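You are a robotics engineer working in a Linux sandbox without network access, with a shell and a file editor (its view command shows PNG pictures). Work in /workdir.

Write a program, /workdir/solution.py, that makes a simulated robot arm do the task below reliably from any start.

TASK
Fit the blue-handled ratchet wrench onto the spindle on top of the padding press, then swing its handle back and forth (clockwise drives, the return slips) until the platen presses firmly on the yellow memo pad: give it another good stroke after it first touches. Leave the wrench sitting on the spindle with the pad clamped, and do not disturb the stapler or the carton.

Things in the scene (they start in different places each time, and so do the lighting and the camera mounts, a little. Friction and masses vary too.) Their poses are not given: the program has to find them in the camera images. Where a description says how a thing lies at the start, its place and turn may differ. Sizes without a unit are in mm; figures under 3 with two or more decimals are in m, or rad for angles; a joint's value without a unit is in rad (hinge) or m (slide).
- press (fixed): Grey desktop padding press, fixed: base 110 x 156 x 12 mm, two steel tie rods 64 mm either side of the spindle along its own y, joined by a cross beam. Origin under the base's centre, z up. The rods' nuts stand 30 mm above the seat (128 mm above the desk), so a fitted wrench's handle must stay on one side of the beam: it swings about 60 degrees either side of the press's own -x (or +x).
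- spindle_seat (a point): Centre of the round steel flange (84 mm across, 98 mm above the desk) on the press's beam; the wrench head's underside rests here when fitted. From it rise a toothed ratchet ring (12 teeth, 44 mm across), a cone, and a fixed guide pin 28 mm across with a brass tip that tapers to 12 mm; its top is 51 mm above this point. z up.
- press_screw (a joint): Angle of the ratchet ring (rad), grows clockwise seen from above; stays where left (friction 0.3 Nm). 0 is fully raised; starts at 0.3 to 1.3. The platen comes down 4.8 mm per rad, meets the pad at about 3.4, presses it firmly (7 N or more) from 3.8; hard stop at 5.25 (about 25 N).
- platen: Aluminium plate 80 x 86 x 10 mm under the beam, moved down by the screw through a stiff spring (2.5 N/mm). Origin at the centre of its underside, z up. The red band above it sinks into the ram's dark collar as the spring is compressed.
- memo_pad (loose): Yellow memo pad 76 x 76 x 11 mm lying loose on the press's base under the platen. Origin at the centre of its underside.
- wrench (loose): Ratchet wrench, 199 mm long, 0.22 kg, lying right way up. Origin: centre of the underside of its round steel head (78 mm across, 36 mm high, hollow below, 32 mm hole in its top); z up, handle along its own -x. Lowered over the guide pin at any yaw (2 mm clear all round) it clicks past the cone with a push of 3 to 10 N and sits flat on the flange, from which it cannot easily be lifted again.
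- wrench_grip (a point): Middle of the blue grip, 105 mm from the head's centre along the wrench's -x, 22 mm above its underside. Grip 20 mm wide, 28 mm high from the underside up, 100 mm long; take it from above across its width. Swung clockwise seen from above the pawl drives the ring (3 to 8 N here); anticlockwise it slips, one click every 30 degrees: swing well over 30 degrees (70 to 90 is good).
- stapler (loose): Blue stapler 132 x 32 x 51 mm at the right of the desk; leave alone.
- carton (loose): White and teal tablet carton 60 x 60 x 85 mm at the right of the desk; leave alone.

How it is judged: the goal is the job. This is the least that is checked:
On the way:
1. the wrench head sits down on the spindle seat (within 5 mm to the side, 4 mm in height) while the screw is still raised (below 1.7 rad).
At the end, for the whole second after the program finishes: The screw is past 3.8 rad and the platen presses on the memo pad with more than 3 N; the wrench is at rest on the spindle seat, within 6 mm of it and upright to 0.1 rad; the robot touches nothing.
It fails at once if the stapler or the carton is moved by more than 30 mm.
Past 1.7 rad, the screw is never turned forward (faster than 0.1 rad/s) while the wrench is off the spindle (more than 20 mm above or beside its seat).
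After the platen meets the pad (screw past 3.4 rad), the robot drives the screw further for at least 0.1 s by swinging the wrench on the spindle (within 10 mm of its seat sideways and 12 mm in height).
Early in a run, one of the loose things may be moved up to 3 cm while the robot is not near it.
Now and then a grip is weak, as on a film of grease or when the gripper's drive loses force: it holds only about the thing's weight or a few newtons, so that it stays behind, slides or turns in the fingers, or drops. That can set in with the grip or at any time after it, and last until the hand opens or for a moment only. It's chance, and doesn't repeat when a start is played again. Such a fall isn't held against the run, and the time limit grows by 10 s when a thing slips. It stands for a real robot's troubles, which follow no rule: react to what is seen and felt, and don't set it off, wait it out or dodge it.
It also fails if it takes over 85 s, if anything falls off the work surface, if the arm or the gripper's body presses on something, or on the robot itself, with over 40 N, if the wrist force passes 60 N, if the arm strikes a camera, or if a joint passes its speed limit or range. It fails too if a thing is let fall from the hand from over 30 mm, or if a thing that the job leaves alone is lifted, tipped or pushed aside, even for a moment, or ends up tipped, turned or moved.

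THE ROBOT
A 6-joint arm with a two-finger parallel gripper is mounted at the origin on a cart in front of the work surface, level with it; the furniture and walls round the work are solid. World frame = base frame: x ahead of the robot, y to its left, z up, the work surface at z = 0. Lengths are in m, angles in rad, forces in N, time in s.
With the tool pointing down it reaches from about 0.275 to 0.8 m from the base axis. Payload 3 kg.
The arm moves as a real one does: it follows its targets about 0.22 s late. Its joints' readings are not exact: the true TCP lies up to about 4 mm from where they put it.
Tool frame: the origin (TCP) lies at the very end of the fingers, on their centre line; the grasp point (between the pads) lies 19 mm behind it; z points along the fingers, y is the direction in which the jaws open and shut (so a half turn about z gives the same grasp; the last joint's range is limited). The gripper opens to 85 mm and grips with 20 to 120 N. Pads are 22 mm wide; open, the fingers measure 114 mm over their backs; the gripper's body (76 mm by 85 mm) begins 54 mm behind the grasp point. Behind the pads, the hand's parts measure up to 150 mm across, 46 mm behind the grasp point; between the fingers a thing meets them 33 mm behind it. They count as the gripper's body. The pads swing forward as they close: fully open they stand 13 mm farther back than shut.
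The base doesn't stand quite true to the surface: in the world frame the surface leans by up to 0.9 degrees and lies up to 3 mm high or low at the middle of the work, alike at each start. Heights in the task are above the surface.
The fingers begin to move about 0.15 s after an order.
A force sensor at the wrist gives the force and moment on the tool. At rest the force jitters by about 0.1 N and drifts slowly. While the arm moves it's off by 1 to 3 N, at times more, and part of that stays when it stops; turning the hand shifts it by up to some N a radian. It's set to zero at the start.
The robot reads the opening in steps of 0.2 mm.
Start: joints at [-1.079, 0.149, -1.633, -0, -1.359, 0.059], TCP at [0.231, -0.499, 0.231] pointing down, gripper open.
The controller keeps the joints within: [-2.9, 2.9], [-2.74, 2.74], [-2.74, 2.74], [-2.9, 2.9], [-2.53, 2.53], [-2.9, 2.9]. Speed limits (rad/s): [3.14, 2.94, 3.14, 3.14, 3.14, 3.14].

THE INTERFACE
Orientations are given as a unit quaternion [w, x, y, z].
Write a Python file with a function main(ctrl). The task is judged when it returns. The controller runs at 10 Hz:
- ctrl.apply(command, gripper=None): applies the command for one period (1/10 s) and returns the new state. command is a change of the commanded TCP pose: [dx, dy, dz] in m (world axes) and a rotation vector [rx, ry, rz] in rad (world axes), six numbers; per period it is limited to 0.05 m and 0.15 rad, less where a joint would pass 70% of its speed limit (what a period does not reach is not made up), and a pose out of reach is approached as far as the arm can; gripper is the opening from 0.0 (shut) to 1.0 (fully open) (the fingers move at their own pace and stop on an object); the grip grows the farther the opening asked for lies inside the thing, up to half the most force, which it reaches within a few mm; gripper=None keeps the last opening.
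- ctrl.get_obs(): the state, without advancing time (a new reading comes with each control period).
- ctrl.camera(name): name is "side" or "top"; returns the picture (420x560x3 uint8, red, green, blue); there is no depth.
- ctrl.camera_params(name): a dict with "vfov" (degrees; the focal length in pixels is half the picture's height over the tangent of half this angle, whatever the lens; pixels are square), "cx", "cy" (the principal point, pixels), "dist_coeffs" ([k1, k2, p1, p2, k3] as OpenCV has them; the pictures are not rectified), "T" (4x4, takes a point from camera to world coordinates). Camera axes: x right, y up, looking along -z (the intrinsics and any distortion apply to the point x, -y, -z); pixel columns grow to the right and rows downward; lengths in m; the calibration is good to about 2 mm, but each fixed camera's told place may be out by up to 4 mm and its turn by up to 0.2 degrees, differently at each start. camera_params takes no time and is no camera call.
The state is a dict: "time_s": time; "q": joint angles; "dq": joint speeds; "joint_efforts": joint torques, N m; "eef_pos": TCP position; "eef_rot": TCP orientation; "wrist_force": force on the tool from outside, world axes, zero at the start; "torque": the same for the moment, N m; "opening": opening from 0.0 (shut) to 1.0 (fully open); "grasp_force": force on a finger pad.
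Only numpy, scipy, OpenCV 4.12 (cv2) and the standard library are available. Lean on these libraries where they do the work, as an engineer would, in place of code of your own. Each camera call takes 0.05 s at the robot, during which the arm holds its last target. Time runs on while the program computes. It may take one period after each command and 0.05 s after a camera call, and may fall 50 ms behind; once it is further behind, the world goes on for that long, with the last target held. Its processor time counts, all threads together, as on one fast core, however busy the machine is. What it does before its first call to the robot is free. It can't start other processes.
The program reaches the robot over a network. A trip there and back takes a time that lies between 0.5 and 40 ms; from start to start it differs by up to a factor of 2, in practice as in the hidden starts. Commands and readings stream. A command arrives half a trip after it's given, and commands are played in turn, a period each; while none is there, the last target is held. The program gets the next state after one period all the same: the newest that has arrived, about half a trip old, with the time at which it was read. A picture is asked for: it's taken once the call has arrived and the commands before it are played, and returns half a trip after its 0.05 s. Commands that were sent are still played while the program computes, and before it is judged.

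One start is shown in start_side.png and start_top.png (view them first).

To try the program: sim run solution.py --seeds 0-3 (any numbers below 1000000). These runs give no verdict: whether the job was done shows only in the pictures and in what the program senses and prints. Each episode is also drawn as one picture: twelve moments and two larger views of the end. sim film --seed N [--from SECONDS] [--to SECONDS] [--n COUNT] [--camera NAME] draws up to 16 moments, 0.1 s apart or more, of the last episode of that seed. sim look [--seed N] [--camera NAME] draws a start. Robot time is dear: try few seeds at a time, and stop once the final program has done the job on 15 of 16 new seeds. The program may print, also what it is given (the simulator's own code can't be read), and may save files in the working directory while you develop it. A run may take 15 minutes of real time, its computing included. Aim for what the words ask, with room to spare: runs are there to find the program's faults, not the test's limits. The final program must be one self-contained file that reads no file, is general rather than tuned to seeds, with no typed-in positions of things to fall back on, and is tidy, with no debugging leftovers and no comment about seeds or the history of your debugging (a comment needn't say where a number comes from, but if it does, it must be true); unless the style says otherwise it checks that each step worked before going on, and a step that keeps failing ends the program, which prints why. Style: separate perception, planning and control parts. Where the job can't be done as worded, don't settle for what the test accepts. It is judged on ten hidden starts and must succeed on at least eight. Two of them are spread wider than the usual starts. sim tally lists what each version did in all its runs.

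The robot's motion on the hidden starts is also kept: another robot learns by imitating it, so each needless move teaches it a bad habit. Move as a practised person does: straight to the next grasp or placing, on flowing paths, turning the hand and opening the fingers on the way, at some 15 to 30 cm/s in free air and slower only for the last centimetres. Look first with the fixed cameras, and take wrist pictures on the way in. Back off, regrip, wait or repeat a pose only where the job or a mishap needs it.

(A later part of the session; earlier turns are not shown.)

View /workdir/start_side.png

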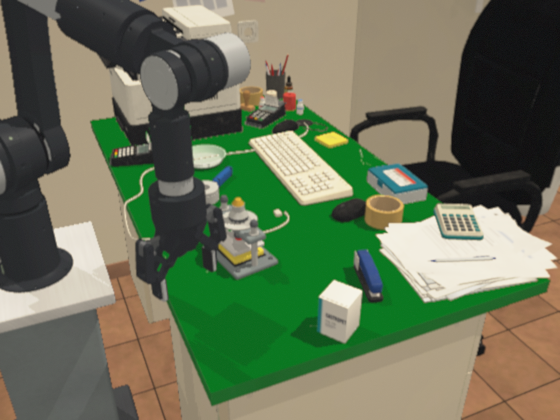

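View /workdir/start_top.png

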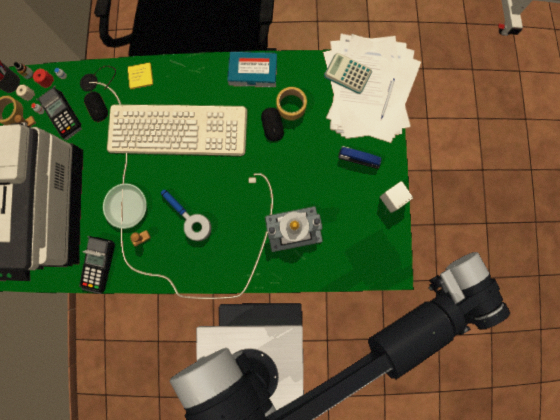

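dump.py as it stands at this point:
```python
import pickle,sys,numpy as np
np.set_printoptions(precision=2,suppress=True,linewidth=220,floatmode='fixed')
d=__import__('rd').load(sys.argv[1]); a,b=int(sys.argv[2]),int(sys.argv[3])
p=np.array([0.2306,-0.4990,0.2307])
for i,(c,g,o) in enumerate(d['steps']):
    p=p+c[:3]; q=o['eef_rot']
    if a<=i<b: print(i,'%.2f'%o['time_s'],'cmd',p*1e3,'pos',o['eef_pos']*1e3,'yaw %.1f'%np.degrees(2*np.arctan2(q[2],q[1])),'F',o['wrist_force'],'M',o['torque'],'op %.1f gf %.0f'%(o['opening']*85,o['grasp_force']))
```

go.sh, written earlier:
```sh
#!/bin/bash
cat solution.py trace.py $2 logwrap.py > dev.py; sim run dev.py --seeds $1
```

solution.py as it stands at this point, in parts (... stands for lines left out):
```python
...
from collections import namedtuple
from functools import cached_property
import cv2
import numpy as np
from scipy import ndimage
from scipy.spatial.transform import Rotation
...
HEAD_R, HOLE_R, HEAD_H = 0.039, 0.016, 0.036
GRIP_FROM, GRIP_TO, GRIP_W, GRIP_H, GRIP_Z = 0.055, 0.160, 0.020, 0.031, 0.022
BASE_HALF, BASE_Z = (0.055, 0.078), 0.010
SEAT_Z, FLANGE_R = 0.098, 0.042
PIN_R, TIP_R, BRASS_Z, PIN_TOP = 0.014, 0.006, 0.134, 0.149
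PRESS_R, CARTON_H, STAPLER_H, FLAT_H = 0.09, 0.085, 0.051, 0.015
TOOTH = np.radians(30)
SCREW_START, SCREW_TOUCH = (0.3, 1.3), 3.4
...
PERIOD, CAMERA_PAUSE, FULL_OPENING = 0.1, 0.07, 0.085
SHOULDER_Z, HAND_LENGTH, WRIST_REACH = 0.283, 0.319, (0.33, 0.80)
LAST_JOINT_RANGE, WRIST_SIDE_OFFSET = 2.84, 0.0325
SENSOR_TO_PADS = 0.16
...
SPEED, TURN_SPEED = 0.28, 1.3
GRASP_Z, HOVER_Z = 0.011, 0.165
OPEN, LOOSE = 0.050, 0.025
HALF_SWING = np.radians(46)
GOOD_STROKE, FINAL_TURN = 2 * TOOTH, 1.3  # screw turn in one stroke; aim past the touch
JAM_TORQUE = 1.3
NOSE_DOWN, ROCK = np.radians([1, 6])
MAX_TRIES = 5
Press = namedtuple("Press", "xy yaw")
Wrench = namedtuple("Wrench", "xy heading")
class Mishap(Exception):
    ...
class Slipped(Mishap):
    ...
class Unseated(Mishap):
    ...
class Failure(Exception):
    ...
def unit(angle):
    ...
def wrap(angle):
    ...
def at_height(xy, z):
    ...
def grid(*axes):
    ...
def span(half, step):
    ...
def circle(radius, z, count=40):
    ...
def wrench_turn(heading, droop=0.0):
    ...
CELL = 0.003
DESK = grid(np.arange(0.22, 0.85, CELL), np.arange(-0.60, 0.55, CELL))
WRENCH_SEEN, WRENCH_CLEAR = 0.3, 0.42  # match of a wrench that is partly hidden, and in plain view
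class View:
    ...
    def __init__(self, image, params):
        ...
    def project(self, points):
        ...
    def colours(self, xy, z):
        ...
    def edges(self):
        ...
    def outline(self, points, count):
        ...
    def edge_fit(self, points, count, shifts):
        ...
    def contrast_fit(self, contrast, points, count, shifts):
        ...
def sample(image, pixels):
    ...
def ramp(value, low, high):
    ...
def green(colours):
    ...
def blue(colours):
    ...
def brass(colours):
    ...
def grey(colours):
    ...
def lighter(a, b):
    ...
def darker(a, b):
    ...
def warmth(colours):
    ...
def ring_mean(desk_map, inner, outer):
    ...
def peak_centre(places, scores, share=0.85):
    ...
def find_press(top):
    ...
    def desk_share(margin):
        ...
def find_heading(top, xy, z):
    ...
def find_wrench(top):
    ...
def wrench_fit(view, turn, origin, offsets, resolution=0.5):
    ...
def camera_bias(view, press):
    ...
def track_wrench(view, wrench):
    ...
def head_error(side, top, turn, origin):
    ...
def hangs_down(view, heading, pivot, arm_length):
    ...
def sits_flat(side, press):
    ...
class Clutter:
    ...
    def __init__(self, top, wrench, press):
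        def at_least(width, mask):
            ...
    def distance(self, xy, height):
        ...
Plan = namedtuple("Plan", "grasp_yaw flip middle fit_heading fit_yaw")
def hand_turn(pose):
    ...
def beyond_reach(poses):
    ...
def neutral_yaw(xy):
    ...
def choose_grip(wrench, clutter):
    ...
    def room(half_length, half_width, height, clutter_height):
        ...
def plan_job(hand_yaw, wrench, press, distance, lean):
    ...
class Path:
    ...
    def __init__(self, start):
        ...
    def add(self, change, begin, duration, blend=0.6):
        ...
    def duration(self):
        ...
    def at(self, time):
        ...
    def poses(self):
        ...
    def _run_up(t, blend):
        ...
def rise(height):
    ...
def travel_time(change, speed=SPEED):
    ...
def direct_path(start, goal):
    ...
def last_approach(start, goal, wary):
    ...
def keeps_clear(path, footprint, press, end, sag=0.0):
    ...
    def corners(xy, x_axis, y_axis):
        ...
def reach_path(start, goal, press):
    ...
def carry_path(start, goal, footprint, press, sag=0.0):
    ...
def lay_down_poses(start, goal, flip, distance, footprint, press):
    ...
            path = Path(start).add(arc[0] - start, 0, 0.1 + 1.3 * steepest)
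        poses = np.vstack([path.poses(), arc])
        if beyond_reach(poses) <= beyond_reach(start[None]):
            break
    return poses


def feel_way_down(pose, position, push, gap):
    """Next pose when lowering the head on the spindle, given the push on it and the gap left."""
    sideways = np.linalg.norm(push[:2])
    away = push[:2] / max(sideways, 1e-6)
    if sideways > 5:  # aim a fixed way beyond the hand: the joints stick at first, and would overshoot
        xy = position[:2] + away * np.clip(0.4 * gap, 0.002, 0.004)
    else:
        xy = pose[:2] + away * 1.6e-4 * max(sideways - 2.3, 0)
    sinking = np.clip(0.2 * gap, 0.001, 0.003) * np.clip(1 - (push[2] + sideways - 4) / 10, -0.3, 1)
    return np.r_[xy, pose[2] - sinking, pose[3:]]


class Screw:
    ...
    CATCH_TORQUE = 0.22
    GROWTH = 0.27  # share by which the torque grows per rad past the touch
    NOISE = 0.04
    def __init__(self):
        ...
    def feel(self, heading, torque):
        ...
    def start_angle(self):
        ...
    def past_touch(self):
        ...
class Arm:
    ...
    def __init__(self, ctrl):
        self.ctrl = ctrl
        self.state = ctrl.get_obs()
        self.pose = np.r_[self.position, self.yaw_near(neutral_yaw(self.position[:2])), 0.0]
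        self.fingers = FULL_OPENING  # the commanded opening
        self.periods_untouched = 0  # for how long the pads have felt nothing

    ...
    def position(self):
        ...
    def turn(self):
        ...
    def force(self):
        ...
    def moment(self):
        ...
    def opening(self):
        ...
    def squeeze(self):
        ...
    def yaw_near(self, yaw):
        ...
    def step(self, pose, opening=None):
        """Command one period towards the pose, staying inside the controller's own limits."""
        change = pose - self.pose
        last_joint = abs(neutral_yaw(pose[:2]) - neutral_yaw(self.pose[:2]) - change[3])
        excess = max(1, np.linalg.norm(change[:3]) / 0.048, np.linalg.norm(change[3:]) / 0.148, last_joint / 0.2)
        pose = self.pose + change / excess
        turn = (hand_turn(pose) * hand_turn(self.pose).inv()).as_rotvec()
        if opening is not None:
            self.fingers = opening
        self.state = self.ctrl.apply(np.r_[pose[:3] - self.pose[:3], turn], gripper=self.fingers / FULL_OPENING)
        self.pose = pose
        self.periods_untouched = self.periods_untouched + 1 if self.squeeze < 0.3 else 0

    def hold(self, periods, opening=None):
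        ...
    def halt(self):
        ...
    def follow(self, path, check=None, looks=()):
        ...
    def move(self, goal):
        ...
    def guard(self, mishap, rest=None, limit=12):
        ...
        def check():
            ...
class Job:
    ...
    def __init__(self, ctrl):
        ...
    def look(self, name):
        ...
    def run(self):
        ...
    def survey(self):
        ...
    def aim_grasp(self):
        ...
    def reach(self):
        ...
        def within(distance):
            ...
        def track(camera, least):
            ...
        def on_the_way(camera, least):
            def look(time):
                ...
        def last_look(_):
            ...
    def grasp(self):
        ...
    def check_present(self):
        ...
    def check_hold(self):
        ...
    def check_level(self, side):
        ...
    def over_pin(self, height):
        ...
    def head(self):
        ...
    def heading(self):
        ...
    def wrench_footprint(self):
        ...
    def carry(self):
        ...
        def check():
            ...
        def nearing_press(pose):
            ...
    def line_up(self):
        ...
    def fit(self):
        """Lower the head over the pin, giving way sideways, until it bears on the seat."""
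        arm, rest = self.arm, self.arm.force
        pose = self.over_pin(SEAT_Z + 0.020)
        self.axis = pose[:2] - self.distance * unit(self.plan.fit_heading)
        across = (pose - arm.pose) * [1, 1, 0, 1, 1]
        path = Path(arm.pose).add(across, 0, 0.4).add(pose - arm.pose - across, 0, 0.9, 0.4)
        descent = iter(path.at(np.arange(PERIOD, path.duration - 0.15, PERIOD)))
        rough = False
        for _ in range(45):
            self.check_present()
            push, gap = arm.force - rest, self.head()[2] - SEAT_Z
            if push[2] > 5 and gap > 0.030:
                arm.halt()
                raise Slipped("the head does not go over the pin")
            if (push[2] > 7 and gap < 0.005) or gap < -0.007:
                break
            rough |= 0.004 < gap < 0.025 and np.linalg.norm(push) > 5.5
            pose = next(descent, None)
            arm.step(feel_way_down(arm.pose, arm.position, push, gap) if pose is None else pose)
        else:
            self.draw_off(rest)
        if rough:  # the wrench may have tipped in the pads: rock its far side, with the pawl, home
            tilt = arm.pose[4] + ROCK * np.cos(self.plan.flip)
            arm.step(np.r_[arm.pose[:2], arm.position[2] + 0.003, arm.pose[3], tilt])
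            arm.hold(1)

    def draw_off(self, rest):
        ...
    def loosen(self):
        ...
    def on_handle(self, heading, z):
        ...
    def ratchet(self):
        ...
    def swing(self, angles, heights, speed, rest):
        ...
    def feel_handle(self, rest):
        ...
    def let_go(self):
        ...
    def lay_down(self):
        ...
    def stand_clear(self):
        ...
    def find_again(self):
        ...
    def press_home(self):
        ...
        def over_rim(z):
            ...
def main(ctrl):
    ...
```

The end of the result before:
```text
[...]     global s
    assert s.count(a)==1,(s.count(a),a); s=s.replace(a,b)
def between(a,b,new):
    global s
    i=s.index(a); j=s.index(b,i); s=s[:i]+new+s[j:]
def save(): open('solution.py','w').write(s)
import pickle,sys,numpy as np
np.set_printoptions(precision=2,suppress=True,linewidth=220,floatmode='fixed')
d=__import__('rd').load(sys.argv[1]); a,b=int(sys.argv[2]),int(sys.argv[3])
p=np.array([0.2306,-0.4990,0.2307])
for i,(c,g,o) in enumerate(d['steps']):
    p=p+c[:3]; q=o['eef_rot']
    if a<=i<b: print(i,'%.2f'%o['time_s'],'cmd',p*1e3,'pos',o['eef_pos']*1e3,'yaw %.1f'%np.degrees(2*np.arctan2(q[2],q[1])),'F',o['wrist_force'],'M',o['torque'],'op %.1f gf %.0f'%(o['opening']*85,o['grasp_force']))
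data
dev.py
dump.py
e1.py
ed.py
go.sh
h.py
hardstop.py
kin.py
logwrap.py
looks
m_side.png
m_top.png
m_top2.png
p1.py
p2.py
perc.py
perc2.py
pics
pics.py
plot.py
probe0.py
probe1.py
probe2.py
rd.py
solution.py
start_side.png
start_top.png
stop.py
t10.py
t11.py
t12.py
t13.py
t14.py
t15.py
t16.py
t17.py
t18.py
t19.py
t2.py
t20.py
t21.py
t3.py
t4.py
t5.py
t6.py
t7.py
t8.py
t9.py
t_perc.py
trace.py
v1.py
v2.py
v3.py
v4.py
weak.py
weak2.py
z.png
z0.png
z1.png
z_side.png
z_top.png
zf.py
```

```bash
cd /workdir && sed -n '760,805p' solution.py; echo ......; sed -n '1098,1112p' solution.py; ls -t data | head -3; diff v4.py solution.py | grep -n -A25 'feel_way_down' | head -80
```

```bash
cd /workdir && f=$(ls -t data | head -1); python3 dump.py data/$f 75 150 2>&1 | cut -c1-220
```

```text
        self.distance, lean, self.opening = choose_grip(self.wrench, self.clutter)
        self.arm.fingers = self.opening
        xy = self.wrench.xy + self.distance * unit(self.wrench.heading)
        if self.plan is None:
            self.plan = plan_job(self.arm.pose[3], self.wrench, self.press, self.distance, lean)
        yaw = neutral_yaw(xy) + np.clip(self.plan.grasp_yaw - neutral_yaw(xy), -LAST_JOINT_RANGE, LAST_JOINT_RANGE)
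        self.grasp_pose = np.r_[xy, GRASP_Z, yaw, -lean * np.cos(self.plan.flip)]

    def reach(self):
        """Reach for the grip, looking on the way in case the wrench has been shifted."""
        arm, self.plan = self.arm, None
        self.aim_grasp()
        path = reach_path(arm.pose, self.grasp_pose, self.press)

        def within(distance):
            return lambda pose: np.linalg.norm(pose[:3] - self.grasp_pose[:3]) < distance

        def track(camera, least):
            """Aim anew if the wrench is seen elsewhere; gives the change of aim and the match."""
            aimed = self.grasp_pose
            seen, match = track_wrench(self.look(camera), self.wrench)
            if match > least and seen is not self.wrench:
                self.wrench = seen
                self.aim_grasp()
            return self.grasp_pose - aimed, match

        def on_the_way(camera, least):
            def look(time):
                change, _ = track(camera, least)
                if change.any():
                    path.add(change, time, 0.5)
            return look

        def last_look(_):
            change, match = track("side", WRENCH_SEEN)
            wary = match < WRENCH_CLEAR
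            return last_approach(arm.pose, self.grasp_pose, wary) if wary or change.any() else None

        guard = arm.guard(Mishap("the hand met something on its way to the wrench"))
        try:
            arm.follow(path, guard, [(within(0.30), on_the_way("top", WRENCH_CLEAR)),
                                     (within(0.16), on_the_way("side", WRENCH_SEEN)), (within(0.07), last_look)])
            for _ in range(1 if self.opening == OPEN else 3):  # where room is tight, settle and feel
                arm.hold(1)
                guard()
        except Mishap:
......
            if not sits_flat(self.look("side"), self.press):
                raise Mishap("the wrench does not stay down on the seat")
        goal = self.on_handle(heading, SEAT_Z + GRASP_Z)
        arm.fingers = OPEN
        arm.follow(reach_path(arm.pose, goal, self.press), arm.guard(Mishap("the hand met the handle")))
        arm.hold(4, LOOSE)


def main(ctrl):
    try:
        Job(ctrl).run()
    except Failure as failure:
        print(f"Stopped: {failure}.")
r30133_49826.pkl
r29936_31436.pkl
r28615_49826.pkl
94:> def feel_way_down(pose, position, push, gap):
95->     """Next pose when lowering the head on the spindle, given the push on it and the gap left."""
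96->     sideways = np.linalg.norm(push[:2])
97->     away = push[:2] / max(sideways, 1e-6)
98->     if sideways > 5:  # aim a fixed way beyond the hand: the joints stick at first, and would overshoot
99->         xy = position[:2] + away * np.clip(0.4 * gap, 0.002, 0.004)
100->     else:
101->         xy = pose[:2] + away * 1.6e-4 * max(sideways - 2.3, 0)
102->     sinking = np.clip(0.2 * gap, 0.001, 0.003) * np.clip(1 - (push[2] + sideways - 4) / 10, -0.3, 1)
103->     return np.r_[xy, pose[2] - sinking, pose[3:]]
104-> 
105-> 
106-761,767c777,782
107-<         def track(*cameras, late=False):
108-<             def look(time):
109-<                 sightings = (track_wrench(self.look(name), self.wrench, TRACKED[name]) for name in cameras)
110-<                 seen = next(filter(None, sightings), None)
111-<                 if seen is None or seen is self.wrench:
112-<                     return None
113-<                 aimed, self.wrench = self.grasp_pose, seen
114----
115->         def track(camera, least):
116->             """Aim anew if the wrench is seen elsewhere; gives the change of aim and the match."""
117->             aimed = self.grasp_pose
118->             seen, match = track_wrench(self.look(camera), self.wrench)
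119->             if match > least and seen is not self.wrench:
--
167:>             arm.step(feel_way_down(arm.pose, arm.position, push, gap) if pose is None else pose)
168->         else:
169->             self.draw_off(rest)
170->         if rough:  # the wrench may have tipped in the pads: rock its far side, with the pawl, home
171->             tilt = arm.pose[4] + ROCK * np.cos(self.plan.flip)
172->             arm.step(np.r_[arm.pose[:2], arm.position[2] + 0.003, arm.pose[3], tilt])
173->             arm.hold(1)
174-> 
175->     def draw_off(self, rest):
176->         """Lift a stuck head, which would topple if let go; return only if the pawl already holds it."""
177->         arm, low, pulls = self.arm, self.arm.pose, 0
178->         for _ in range(12):
179->             arm.step(arm.pose + rise(0.003))
180->             pulls = pulls + 1 if arm.force[2] < rest[2] - 4 else 0
181->             if pulls > 1:
182->                 arm.move(low)
183->                 arm.hold(2)
184->                 return
185->         raise Slipped("the head sticks on the spindle")
186-898c937
187-<         if not sits_flat(self.look("side"), self.press, self.heading()):
188----
189->         if not sits_flat(self.look("side"), self.press):
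190-970c1009
191-<         arm, heading = self.arm, self.heading() + 0.14
192----
```

```text
75 8.34 cmd [ 577.15 -169.31  159.66] pos [ 579.64 -167.35  178.16] yaw -50.5 F [ 0.14 -0.10 -1.98] M [ 0.06  0.07 -0.00] op 18.5 gf 60
76 8.44 cmd [ 577.15 -169.31  150.26] pos [ 580.38 -169.07  173.28] yaw -50.5 F [ 0.62  0.38 -2.59] M [ 0.06  0.02 -0.00] op 18.5 gf 60
77 8.54 cmd [ 577.15 -169.31  141.32] pos [ 578.76 -169.56  163.92] yaw -50.5 F [ 1.19 -0.70 -2.90] M [ 0.07  0.06 -0.01] op 18.5 gf 60
78 8.64 cmd [ 577.15 -169.31  134.87] pos [ 577.71 -169.66  154.09] yaw -50.5 F [ 0.12 -0.86 -2.15] M [ 0.06  0.05 -0.00] op 18.5 gf 60
79 8.74 cmd [ 577.15 -169.31  131.87] pos [ 577.41 -169.69  145.42] yaw -50.5 F [-0.79  0.16 -3.02] M [ 0.07  0.06 -0.01] op 18.5 gf 60
80 8.84 cmd [ 577.15 -169.31  128.87] pos [ 577.19 -169.67  138.78] yaw -50.5 F [ 0.06  0.65 -2.19] M [ 0.08  0.06 -0.01] op 18.5 gf 60
81 8.94 cmd [ 577.15 -169.31  125.87] pos [ 577.23 -169.67  134.41] yaw -50.5 F [ 0.58  0.39 -2.14] M [ 0.06  0.06 -0.00] op 18.5 gf 60
82 9.04 cmd [ 577.15 -169.31  122.87] pos [ 577.34 -169.73  130.99] yaw -50.5 F [-0.02  0.12 -2.33] M [ 0.08  0.05 -0.00] op 18.5 gf 60
83 9.14 cmd [ 577.15 -169.31  119.87] pos [ 577.91 -169.40  128.03] yaw -50.5 F [ 1.61  2.72 -0.06] M [ 0.35 -0.45  0.24] op 18.5 gf 61
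84 9.24 cmd [ 577.20 -169.20  117.34] pos [ 578.43 -169.33  125.41] yaw -50.4 F [3.07 5.50 3.98] M [ 0.72 -0.88  0.46] op 18.5 gf 62
85 9.34 cmd [ 580.09 -165.65  116.99] pos [ 578.90 -169.37  122.98] yaw -50.4 F [4.13 8.28 7.26] M [ 1.13 -1.18  0.68] op 18.5 gf 64
86 9.44 cmd [ 580.49 -165.66  117.69] pos [ 579.38 -169.29  121.14] yaw -50.4 F [ 4.16 11.26 10.19] M [ 1.44 -1.38  0.83] op 18.5 gf 66
87 9.54 cmd [ 580.59 -165.50  118.28] pos [ 579.57 -169.07  119.44] yaw -50.4 F [ 5.84 10.54  9.68] M [ 1.36 -1.62  0.87] op 18.5 gf 66
88 9.64 cmd [ 581.01 -166.14  118.77] pos [ 579.59 -169.11  118.64] yaw -50.5 F [ 6.48  9.93 11.58] M [ 1.11 -1.80  0.85] op 18.5 gf 66
89 9.74 cmd [ 581.07 -166.58  119.20] pos [ 579.52 -169.11  118.32] yaw -50.5 F [7.27 9.15 9.30] M [ 1.12 -1.83  0.86] op 18.5 gf 66
90 9.84 cmd [ 581.13 -166.85  119.62] pos [ 579.48 -169.10  118.02] yaw -50.5 F [ 8.48  8.63 10.90] M [ 0.95 -2.07  0.86] op 18.5 gf 66
91 9.94 cmd [ 581.23 -167.12  120.01] pos [ 579.48 -169.10  117.97] yaw -50.5 F [ 6.52  9.55 10.53] M [ 1.13 -1.71  0.83] op 18.5 gf 66
92 10.04 cmd [ 580.84 -166.86  120.40] pos [ 579.59 -169.09  118.02] yaw -50.5 F [ 3.30 11.44 10.36] M [ 1.50 -1.17  0.80] op 18.5 gf 66
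93 10.14 cmd [ 580.20 -166.50  120.79] pos [ 579.60 -169.11  118.03] yaw -50.5 F [ 2.88 11.71 10.30] M [ 1.56 -1.09  0.81] op 18.5 gf 66
94 10.24 cmd [ 580.11 -166.50  121.18] pos [ 579.60 -169.09  118.03] yaw -50.5 F [ 2.99 11.75 10.24] M [ 1.55 -1.09  0.80] op 18.5 gf 66
95 10.34 cmd [ 580.13 -166.48  121.58] pos [ 579.64 -169.08  118.05] yaw -50.5 F [ 2.91 11.77 10.08] M [ 1.55 -1.08  0.80] op 18.5 gf 66
96 10.44 cmd [ 580.16 -166.47  121.97] pos [ 579.62 -169.08  118.04] yaw -50.5 F [ 2.94 11.72 10.11] M [ 1.55 -1.08  0.79] op 18.5 gf 66
97 10.54 cmd [ 580.14 -166.47  122.36] pos [ 579.60 -169.10  118.04] yaw -50.5 F [ 3.03 11.83 10.20] M [ 1.55 -1.10  0.80] op 18.5 gf 66
98 10.64 cmd [ 580.14 -166.50  122.76] pos [ 579.56 -169.09  118.07] yaw -50.5 F [ 5.05 10.73 10.49] M [ 1.37 -1.46  0.84] op 18.5 gf 66
99 10.74 cmd [ 580.57 -166.63  123.15] pos [ 579.53 -169.08  118.05] yaw -50.5 F [ 4.85 10.82 10.40] M [ 1.38 -1.46  0.84] op 18.5 gf 66
100 10.84 cmd [ 580.50 -166.61  123.55] pos [ 579.49 -169.09  118.07] yaw -50.5 F [ 7.09  9.61 10.63] M [ 1.14 -1.82  0.85] op 18.5 gf 66
101 10.94 cmd [ 580.95 -166.87  123.94] pos [ 579.45 -169.08  118.40] yaw -50.5 F [5.64 9.97 8.84] M [ 1.28 -1.52  0.84] op 18.5 gf 66
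102 11.04 cmd [ 580.69 -166.59  124.35] pos [ 579.43 -169.06  118.70] yaw -50.5 F [ 5.64 10.14  7.54] M [ 1.33 -1.42  0.83] op 18.5 gf 66
103 11.14 cmd [ 580.70 -166.47  124.78] pos [ 579.39 -169.04  118.93] yaw -50.5 F [5.75 9.98 6.63] M [ 1.34 -1.43  0.85] op 18.5 gf 66
104 11.24 cmd [ 580.73 -166.40  125.22] pos [ 579.37 -169.05  119.04] yaw -50.5 F [6.16 9.73 6.35] M [ 1.32 -1.48  0.83] op 18.5 gf 66
105 11.34 cmd [ 580.84 -166.43  125.66] pos [ 579.34 -169.05  119.17] yaw -50.5 F [6.54 9.37 5.99] M [ 1.29 -1.52  0.83] op 18.5 gf 66
106 11.44 cmd [ 580.95 -166.46  126.12] pos [ 579.31 -169.03  119.35] yaw -50.5 F [6.75 9.30 5.35] M [ 1.30 -1.53  0.83] op 18.5 gf 66
107 11.54 cmd [ 581.00 -166.43  126.58] pos [ 579.27 -169.02  119.56] yaw -50.5 F [6.74 9.10 4.74] M [ 1.33 -1.51  0.84] op 18.5 gf 66
108 11.64 cmd [ 581.03 -166.37  127.05] pos [ 579.25 -169.00  119.80] yaw -50.5 F [7.19 9.18 3.90] M [ 1.35 -1.50  0.84] op 18.5 gf 66
109 11.74 cmd [ 581.13 -166.34  127.54] pos [ 579.19 -168.97  119.97] yaw -50.5 F [7.22 9.10 3.28] M [ 1.36 -1.49  0.83] op 18.5 gf 66
110 11.84 cmd [ 581.12 -166.27  128.03] pos [ 579.14 -168.97  120.16] yaw -50.5 F [6.99 9.16 2.83] M [ 1.37 -1.49  0.85] op 18.5 gf 66
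111 11.94 cmd [ 581.05 -166.19  128.49] pos [ 579.08 -168.97  120.37] yaw -50.5 F [7.77 8.93 2.12] M [ 1.38 -1.51  0.85] op 18.5 gf 66
112 12.04 cmd [ 581.22 -166.25  128.89] pos [ 579.03 -168.94  120.53] yaw -50.5 F [7.94 8.74 1.78] M [ 1.38 -1.53  0.86] op 18.5 gf 66
113 12.14 cmd [ 581.26 -166.24  129.22] pos [ 578.97 -168.93  120.70] yaw -50.5 F [8.45 8.79 1.05] M [ 1.40 -1.53  0.85] op 18.5 gf 66
114 12.24 cmd [ 581.32 -166.25  129.50] pos [ 578.91 -168.94  120.90] yaw -50.5 F [8.15 8.69 0.49] M [ 1.41 -1.50  0.86] op 18.5 gf 66
115 12.34 cmd [ 581.26 -166.17  129.64] pos [ 578.86 -168.90  121.05] yaw -50.5 F [8.14 8.78 0.08] M [ 1.43 -1.47  0.87] op 18.5 gf 66
116 12.44 cmd [ 581.23 -166.09  129.71] pos [ 578.81 -168.90  121.17] yaw -50.5 F [ 8.03  8.91 -0.23] M [ 1.45 -1.48  0.87] op 18.5 gf 66
117 12.54 cmd [ 581.23 -166.09  132.71] pos [ 578.76 -168.87  121.19] yaw -50.5 F [ 8.20  8.82 -0.38] M [ 1.44 -1.51  0.88] op 18.5 gf 66
118 12.64 cmd [ 581.23 -166.09  135.71] pos [ 578.62 -168.82  121.48] yaw -50.5 F [ 8.97  8.93 -1.08] M [ 1.49 -1.54  0.90] op 18.5 gf 66
119 12.74 cmd [ 581.23 -166.09  138.71] pos [ 578.22 -168.71  122.59] yaw -50.5 F [ 8.45  9.51 -3.99] M [ 1.68 -1.39  0.95] op 18.5 gf 66
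120 12.84 cmd [ 581.23 -166.09  141.71] pos [ 577.72 -168.67  125.16] yaw -50.7 F [ 4.29  3.95 -0.72] M [ 0.62 -0.75  0.38] op 18.5 gf 62
121 12.94 cmd [ 581.23 -166.09  144.71] pos [ 577.01 -168.67  128.40] yaw -50.8 F [ 0.20  0.00 -2.56] M [ 0.09 -0.03  0.04] op 18.5 gf 60
122 13.04 cmd [ 581.23 -166.09  147.71] pos [ 577.23 -168.74  133.92] yaw -50.8 F [ 0.02 -0.11 -2.52] M [ 0.06  0.07 -0.00] op 18.5 gf 60
123 13.14 cmd [ 581.23 -166.09  150.71] pos [ 579.17 -168.34  140.30] yaw -50.8 F [ 0.04  0.33 -2.35] M [0.06 0.03 0.00] op 18.5 gf 60
124 13.24 cmd [ 581.23 -166.09  153.71] pos [ 580.38 -167.22  145.39] yaw -50.7 F [ 0.03 -0.12 -1.82] M [ 0.06  0.04 -0.00] op 18.5 gf 60
125 13.34 cmd [ 581.23 -166.09  156.71] pos [ 580.92 -166.36  149.26] yaw -50.6 F [-0.03  0.01 -2.39] M [ 0.07  0.06 -0.01] op 18.5 gf 60
126 13.44 cmd [ 581.23 -166.09  159.71] pos [ 581.19 -165.83  152.65] yaw -50.5 F [-0.22 -0.11 -2.23] M [ 0.06  0.05 -0.00] op 18.5 gf 60
127 13.54 cmd [ 581.23 -166.09  162.71] pos [ 581.35 -165.63  155.89] yaw -50.5 F [-0.46  0.15 -3.09] M [0.06 0.05 0.00] op 18.5 gf 60
128 13.64 cmd [ 581.23 -166.09  165.71] pos [ 581.33 -166.05  159.12] yaw -50.5 F [-0.05 -0.48 -2.70] M [0.05 0.04 0.00] op 18.5 gf 60
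129 13.74 cmd [ 581.23 -166.09  166.37] pos [ 581.35 -166.17  162.24] yaw -50.5 F [-0.20 -0.24 -2.26] M [0.07 0.05 0.01] op 18.5 gf 60
130 13.84 cmd [ 581.23 -166.09  170.75] pos [ 581.42 -166.18  164.78] yaw -50.5 F [ 0.45  0.16 -2.49] M [ 0.06  0.04 -0.01] op 18.5 gf 60
131 13.94 cmd [ 581.23 -166.09  181.42] pos [ 581.32 -166.15  167.09] yaw -50.5 F [ 0.18  0.64 -3.35] M [0.07 0.06 0.01] op 18.5 gf 60
132 14.04 cmd [ 581.23 -166.09  198.98] pos [ 581.07 -166.08  171.78] yaw -50.5 F [ 0.50 -0.56 -3.27] M [0.06 0.07 0.01] op 18.5 gf 60
133 14.14 cmd [ 581.23 -166.09  221.92] pos [ 581.06 -166.05  181.59] yaw -50.5 F [ 1.07  0.59 -3.22] M [ 0.07  0.06 -0.00] op 18.5 gf 60
134 14.24 cmd [ 581.23 -166.09  247.03] pos [ 581.28 -166.46  197.49] yaw -50.5 F [ 1.18 -0.89 -2.86] M [ 0.06  0.07 -0.00] op 18.5 gf 60
135 14.34 cmd [ 581.23 -166.09  270.46] pos [ 581.70 -166.66  217.98] yaw -50.5 F [-0.85 -1.12 -2.23] M [ 0.07  0.06 -0.01] op 18.5 gf 60
136 14.44 cmd [ 581.12 -165.71  288.85] pos [ 582.01 -166.72  240.82] yaw -50.5 F [-0.63 -0.29 -3.12] M [ 0.07  0.06 -0.00] op 18.5 gf 60
137 14.54 cmd [ 580.36 -163.21  300.42] pos [ 582.16 -166.71  263.02] yaw -50.6 F [ 0.39 -0.06 -2.85] M [0.06 0.05 0.01] op 18.5 gf 60
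138 14.64 cmd [ 578.49 -157.02  305.51] pos [ 582.00 -166.18  281.45] yaw -51.0 F [ 0.09 -0.67 -2.54] M [0.03 0.05 0.00] op 18.5 gf 60
139 14.74 cmd [ 575.33 -146.57  306.46] pos [ 581.66 -163.76  294.69] yaw -52.5 F [ 0.28 -1.92 -3.60] M [0.05 0.02 0.01] op 18.5 gf 60
140 14.84 cmd [ 571.06 -132.44  306.46] pos [ 579.62 -158.41  305.62] yaw -55.4 F [-0.02 -1.89 -1.89] M [ 0.06  0.08 -0.01] op 18.5 gf 60
141 14.94 cmd [ 566.72 -118.07  306.46] pos [ 576.77 -149.65  309.32] yaw -60.0 F [-2.04  0.27 -2.93] M [0.13 0.07 0.02] op 18.5 gf 60
142 15.04 cmd [ 562.38 -103.70  306.46] pos [ 572.08 -137.65  310.56] yaw -65.8 F [-0.86 -0.62 -1.65] M [ 0.25  0.11 -0.01] op 18.5 gf 60
143 15.14 cmd [558.03 -89.33 306.46] pos [ 567.27 -124.07  311.37] yaw -72.1 F [-0.79 -1.78 -0.35] M [ 0.34  0.11 -0.01] op 18.5 gf 60
144 15.24 cmd [553.69 -74.96 306.46] pos [ 565.31 -109.68  312.11] yaw -78.6 F [-1.02 -0.15 -4.11] M [0.55 0.07 0.03] op 18.5 gf 60
145 15.34 cmd [549.35 -60.59 306.24] pos [560.39 -95.26 315.68] yaw -85.3 F [-0.66 -0.52 -1.99] M [0.45 0.02 0.01] op 18.5 gf 60
146 15.44 cmd [546.28 -50.46 303.62] pos [553.59 -81.32 312.89] yaw 268.0 F [-0.89 -0.31 -3.63] M [ 0.67  0.01 -0.03] op 18.5 gf 60
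147 15.54 cmd [545.36 -47.41 296.62] pos [550.06 -68.00 311.47] yaw 261.9 F [-1.33 -0.73 -2.74] M [ 0.71 -0.11 -0.02] op 18.5 gf 60
148 15.64 cmd [545.18 -46.82 284.20] pos [548.32 -57.43 308.37] yaw 257.4 F [ 0.82  1.17 -1.94] M [ 0.76 -0.16 -0.00] op 18.5 gf 60
149 15.74 cmd [545.18 -46.81 266.86] pos [547.29 -51.21 301.73] yaw 254.7 F [ 0.54 -0.66 -2.15] M [ 0.76 -0.20 -0.01] op 18.5 gf 60
```

```bash
cd /workdir && cat > e1.py <<'EOF'
exec(open('ed.py').read())
between('def feel_way_down','    sinking = np.clip(0.2 * gap','''def feel_way_down(pose, position, shift, push, gap):
    """Next pose when lowering the head on the spindle, from the hand's last shift, the push on it and the gap."""
    sideways = np.linalg.norm(push[:2])
    away, lead = push[:2] / max(sideways, 1e-6), pose[:2] - position[:2]
    if sideways > 5 and shift[:2] @ away < 0.0004:  # the joints stick until the command is well ahead
        lead = away * np.clip(lead @ away + 0.002, 0.005, 0.008)
    else:
        lead += away * 1.6e-4 * max(sideways - 2.3, 0)
        lead *= 0.0025 / max(np.linalg.norm(lead), 0.0025)
''')
rep('return np.r_[xy, pose[2] - sinking, pose[3:]]','return np.r_[position[:2] + lead, pose[2] - sinking, pose[3:]]')
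rep('''        self.periods_untouched = 0  # for how long the pads have felt nothing
''','''        self.shift = np.zeros(3)  # how far the hand moved in the last period
        self.periods_untouched = 0  # for how long the pads have felt nothing
''')
rep('''        self.state = self.ctrl.apply(np.r_[pose[:3] - self.pose[:3], turn], gripper=self.fingers / FULL_OPENING)
        self.pose = pose
''','''        before = self.position
        self.state = self.ctrl.apply(np.r_[pose[:3] - self.pose[:3], turn], gripper=self.fingers / FULL_OPENING)
        self.pose, self.shift = pose, self.position - before
''')
rep('feel_way_down(arm.pose, arm.position, push, gap)','feel_way_down(arm.pose, arm.position, arm.shift, push, gap)')
save()
EOF
python3 e1.py && ./go.sh 3015 h.py; f=$(ls -t data | head -1); python3 dump.py data/$f 80 125 2>&1 | cut -c1-220
```

```text
seed 3015: ran (13.92 s, 0.12 s of it while the program computed)
  peaks (forces smoothed over 0.04 s; joint_speed as a share of its limit): {'wrist_N': 19.84, 'joint_speed': 0.54}
  printed:
    log /workdir/data/r30238_49826.pkl
    [0 0.1s] find_press Press(xy=array([ 0.6309, -0.2265]), yaw=np.float64(-0.07811277907874818))
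    [0 0.1s] find_wrench (Wrench(xy=array([ 0.5288, -0.0585]), heading=np.float64(1.263483444655187)), [0.74])
    [0 0.2s] plan_job (array([-1.8781,  3.1416,  3.0635,  2.2606, -0.881 ]), np.float64(0.08))
    [16 1.9s] track_wrench ('top', array([0., 0.]), [0.73])
    [22 2.5s] track_wrench ('side', array([ 0.0092, -0.0109]), [0.53])
    [26 3.0s] track_wrench ('side', array([0., 0.]), [0.31])
    [58 6.3s] hangs_down (np.False_, [0.11, 0.27, 0.29, 0.23, 0.15])
    [72 7.9s] head_error ((array([-0.0036, -0.0006, -0.0021]), np.float32(0.32421374)), [0.36, 0.25])
    [118 12.6s] sits_flat (np.True_, [])
    [118 12.6s] Stopped: dev stop.
seed 3015 drawn, picture: /workdir/pics/film_87_3015.png
1 run
80 8.83 cmd [ 579.69 -168.34  128.87] pos [ 579.81 -168.72  138.90] yaw -50.5 F [-0.06  0.34 -2.31] M [0.07 0.04 0.00] op 18.5 gf 65
81 8.93 cmd [ 579.69 -168.34  125.87] pos [ 579.97 -168.80  134.55] yaw -50.5 F [ 1.00 -0.38 -0.86] M [-0.20 -0.14 -0.00] op 18.5 gf 66
82 9.03 cmd [ 579.69 -168.34  122.87] pos [ 580.79 -168.68  131.64] yaw -50.4 F [1.95 2.68 3.60] M [ 0.21 -0.58  0.22] op 18.5 gf 66
83 9.13 cmd [ 579.75 -168.20  121.45] pos [ 581.38 -168.35  129.13] yaw -50.4 F [2.82 8.80 7.50] M [ 1.03 -1.07  0.60] op 18.5 gf 67
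84 9.23 cmd [ 580.00 -167.10  122.35] pos [ 581.57 -167.94  126.76] yaw -50.4 F [ 3.09 10.76  9.81] M [ 1.47 -1.26  0.76] op 18.5 gf 67
85 9.33 cmd [ 580.33 -165.73  123.25] pos [ 581.53 -167.97  125.42] yaw -50.4 F [ 1.88  8.60 11.13] M [ 0.97 -0.98  0.55] op 18.5 gf 68
86 9.43 cmd [ 582.17 -162.97  124.09] pos [ 581.53 -167.94  125.17] yaw -50.4 F [ 1.84  9.01 10.18] M [ 1.06 -0.98  0.57] op 18.5 gf 68
87 9.53 cmd [ 582.35 -160.98  124.92] pos [ 581.54 -167.95  125.16] yaw -50.5 F [ 2.45  9.27 10.02] M [ 1.14 -1.07  0.62] op 18.5 gf 68
88 9.63 cmd [ 582.95 -160.03  125.75] pos [ 581.76 -167.56  125.23] yaw -50.6 F [ 5.12  4.10 10.01] M [ 0.18 -1.50  0.46] op 18.5 gf 67
89 9.73 cmd [ 582.26 -165.07  126.58] pos [ 581.98 -166.84  125.23] yaw -50.8 F [ 3.83 -0.65 10.62] M [-0.70 -1.34  0.16] op 18.5 gf 67
90 9.83 cmd [ 582.39 -165.09  127.19] pos [ 581.97 -166.78  125.23] yaw -50.8 F [ 3.19  0.37 10.17] M [-0.50 -1.21  0.18] op 18.5 gf 67
91 9.93 cmd [ 582.43 -165.08  127.51] pos [ 581.98 -166.78  125.23] yaw -50.8 F [ 3.33  0.38 10.11] M [-0.50 -1.20  0.19] op 18.5 gf 67
92 10.03 cmd [ 582.49 -165.06  127.85] pos [ 581.97 -166.77  125.23] yaw -50.8 F [ 3.18  0.42 10.22] M [-0.51 -1.20  0.19] op 18.5 gf 67
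93 10.13 cmd [ 582.54 -165.05  128.18] pos [ 581.97 -166.77  125.25] yaw -50.8 F [1.45 0.66 9.99] M [-0.41 -0.89  0.12] op 18.5 gf 67
94 10.23 cmd [ 582.54 -165.05  128.08] pos [ 582.01 -166.77  125.60] yaw -50.8 F [2.31 0.47 8.04] M [-0.37 -0.88  0.14] op 18.5 gf 67
95 10.33 cmd [ 582.54 -165.05  127.57] pos [ 581.97 -166.77  125.69] yaw -50.8 F [2.29 0.28 7.56] M [-0.38 -0.90  0.14] op 18.5 gf 67
96 10.43 cmd [ 582.54 -165.05  126.90] pos [ 581.97 -166.74  125.68] yaw -50.8 F [2.38 0.32 7.63] M [-0.38 -0.90  0.14] op 18.5 gf 67
97 10.53 cmd [ 582.54 -165.05  126.27] pos [ 581.97 -166.77  125.71] yaw -50.8 F [2.51 0.34 7.66] M [-0.37 -0.91  0.14] op 18.5 gf 67
98 10.63 cmd [ 582.54 -165.05  125.70] pos [ 581.97 -166.77  125.68] yaw -50.8 F [2.29 0.38 7.55] M [-0.38 -0.90  0.15] op 18.5 gf 67
99 10.73 cmd [ 582.54 -165.05  125.03] pos [ 581.98 -166.76  125.61] yaw -50.8 F [2.63 0.40 8.51] M [-0.42 -0.98  0.14] op 18.5 gf 67
100 10.83 cmd [ 582.54 -165.05  124.74] pos [ 581.91 -166.75  125.11] yaw -50.8 F [ 4.14 -0.32 11.51] M [-0.71 -1.44  0.18] op 18.5 gf 67
101 10.93 cmd [ 582.72 -165.05  125.56] pos [ 581.49 -166.48  123.93] yaw -50.7 F [ 3.63  5.68 -1.15] M [ 1.03 -0.71  0.51] op 18.5 gf 66
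102 11.03 cmd [ 583.66 -161.94  124.06] pos [ 581.36 -166.44  123.32] yaw -50.7 F [ 3.81  6.21 -0.72] M [ 1.07 -0.75  0.52] op 18.5 gf 66
103 11.13 cmd [ 584.35 -160.05  122.87] pos [ 581.31 -166.42  123.13] yaw -50.7 F [ 3.84  6.25 -0.83] M [ 1.07 -0.76  0.53] op 18.5 gf 66
104 11.23 cmd [ 584.73 -159.16  121.68] pos [ 581.23 -166.03  122.53] yaw -50.7 F [ 2.79  2.63 -1.51] M [ 0.49 -0.54  0.31] op 18.5 gf 66
105 11.33 cmd [ 582.37 -163.77  119.63] pos [ 581.29 -164.86  121.67] yaw -50.9 F [ 0.48 -1.73 -2.55] M [-0.23 -0.05 -0.04] op 18.5 gf 66
106 11.43 cmd [ 582.37 -163.77  117.65] pos [ 581.36 -163.97  120.99] yaw -50.8 F [ 1.06 -1.20 -2.42] M [-0.19 -0.11 -0.03] op 18.5 gf 66
107 11.53 cmd [ 582.37 -163.77  115.83] pos [ 582.44 -164.19  120.56] yaw -50.8 F [ 0.88 -1.65 -2.11] M [-0.23 -0.04 -0.07] op 18.5 gf 66
108 11.63 cmd [ 582.37 -163.77  114.05] pos [ 583.46 -164.48  119.79] yaw -50.8 F [ 0.76 -1.60 -2.34] M [-0.27  0.00 -0.08] op 18.5 gf 66
109 11.73 cmd [ 582.37 -163.77  112.39] pos [ 583.83 -164.54  118.36] yaw -50.7 F [ 0.49 -2.33 -1.75] M [-0.30 -0.03 -0.07] op 18.5 gf 66
110 11.83 cmd [ 582.37 -163.77  111.01] pos [ 583.53 -163.85  116.10] yaw -50.6 F [-1.24 -1.51  2.30] M [-0.67 -0.17 -0.16] op 18.5 gf 66
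111 11.93 cmd [ 582.37 -163.77  110.31] pos [ 583.57 -163.99  114.80] yaw -50.5 F [-0.62 -0.71  5.56] M [-0.75 -0.33 -0.12] op 18.5 gf 66
112 12.03 cmd [ 582.37 -163.77  117.75] pos [ 583.67 -163.97  113.62] yaw -50.4 F [ 0.13 -0.88  6.58] M [-0.70 -0.46 -0.05] op 18.5 gf 67
113 12.13 cmd [ 582.37 -163.77  117.75] pos [ 582.70 -162.93  111.83] yaw -49.9 F [ 0.87 -2.67  5.02] M [-1.20 -0.82 -0.10] op 18.5 gf 67
114 12.23 cmd [ 582.37 -163.77  112.78] pos [ 582.79 -161.21  113.85] yaw -49.9 F [-2.05 -3.27  6.80] M [-1.15 -0.26 -0.24] op 18.5 gf 67
115 12.33 cmd [ 582.37 -163.77  112.78] pos [ 582.79 -161.04  113.25] yaw -49.9 F [ 0.45  0.06 -0.12] M [-0.03 -0.07 -0.01] op 20.8 gf 0
116 12.43 cmd [ 583.33 -162.36  112.78] pos [ 581.72 -160.00  110.90] yaw -50.0 F [ 0.04  0.10 -0.08] M [-0.06 -0.05  0.00] op 24.9 gf 0
117 12.53 cmd [ 583.33 -162.36  112.78] pos [ 582.32 -161.29  109.48] yaw -50.5 F [0.91 1.09 0.08] M [ 0.13 -0.12 -0.02] op 24.9 gf 0
```

View /workdir/pics/film_87_3015.png

```bash
cd /workdir && awk 'length>120{print FILENAME": "FNR}' solution.py; python3 -m pyflakes solution.py 2>&1 | head; grep -n -i -E 'seed|debug|todo' solution.py; python3 - <<'EOF'
import re,ast,collections
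s=open('solution.py').read()
names=collections.Counter(re.findall(r'[A-Za-z_]\w*',s))
t=ast.parse(s)
for n in ast.walk(t):
    if isinstance(n,(ast.FunctionDef,ast.ClassDef)) and names[n.name]<2: print('unused',n.name)
    if isinstance(n,ast.Name) and isinstance(n.ctx,ast.Store) and names[n.id]<2: print('unused',n.id)
    if isinstance(n,ast.Attribute) and isinstance(n.ctx,ast.Store) and names[n.attr]<2: print('unused',n.attr)
EOF
```

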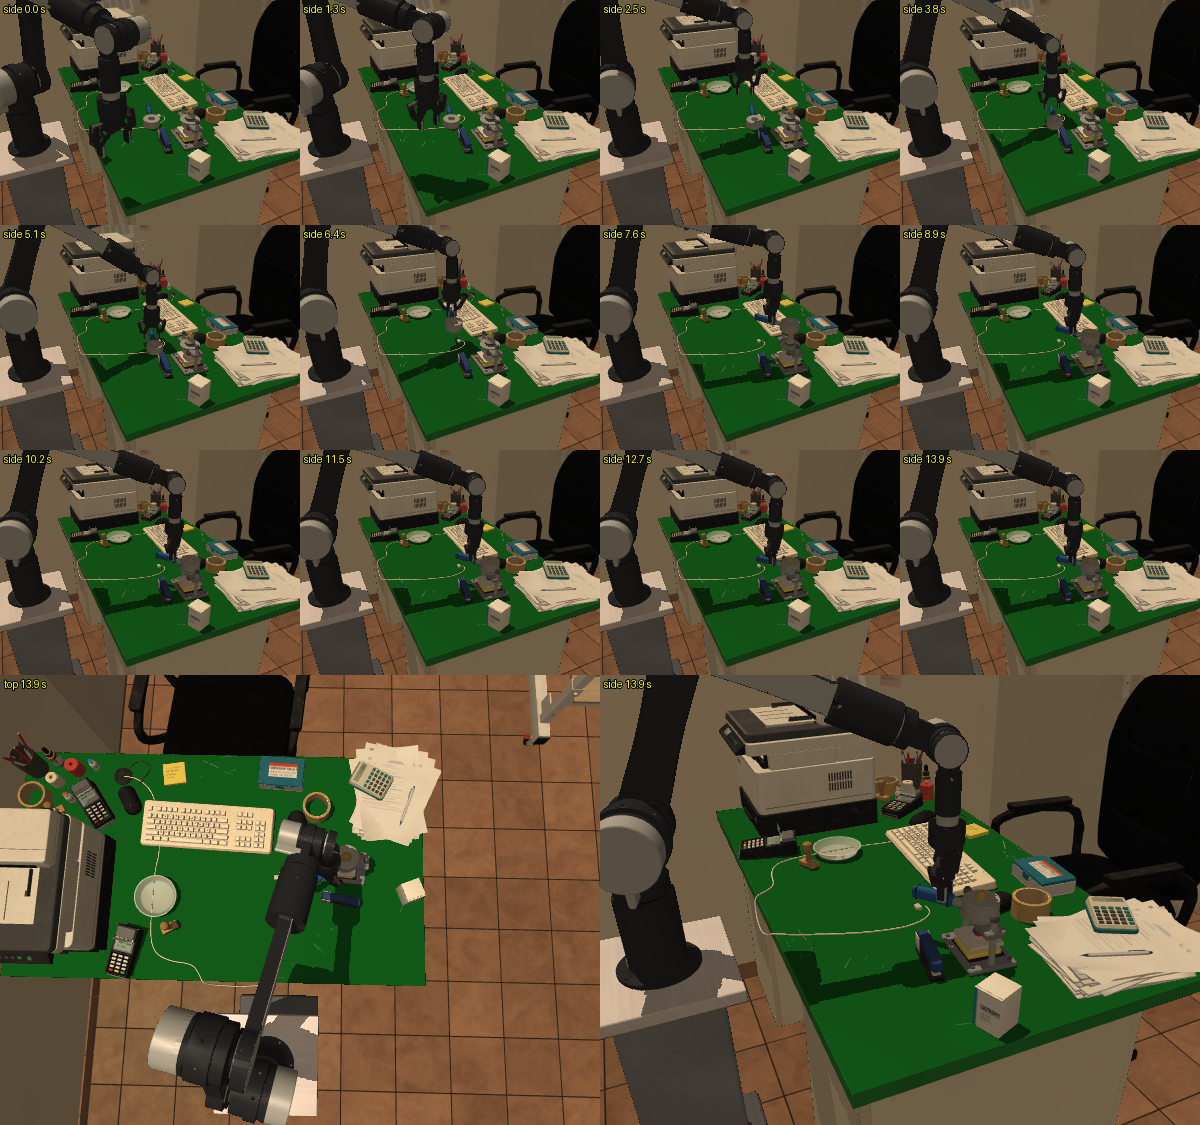

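```text
unused main
```

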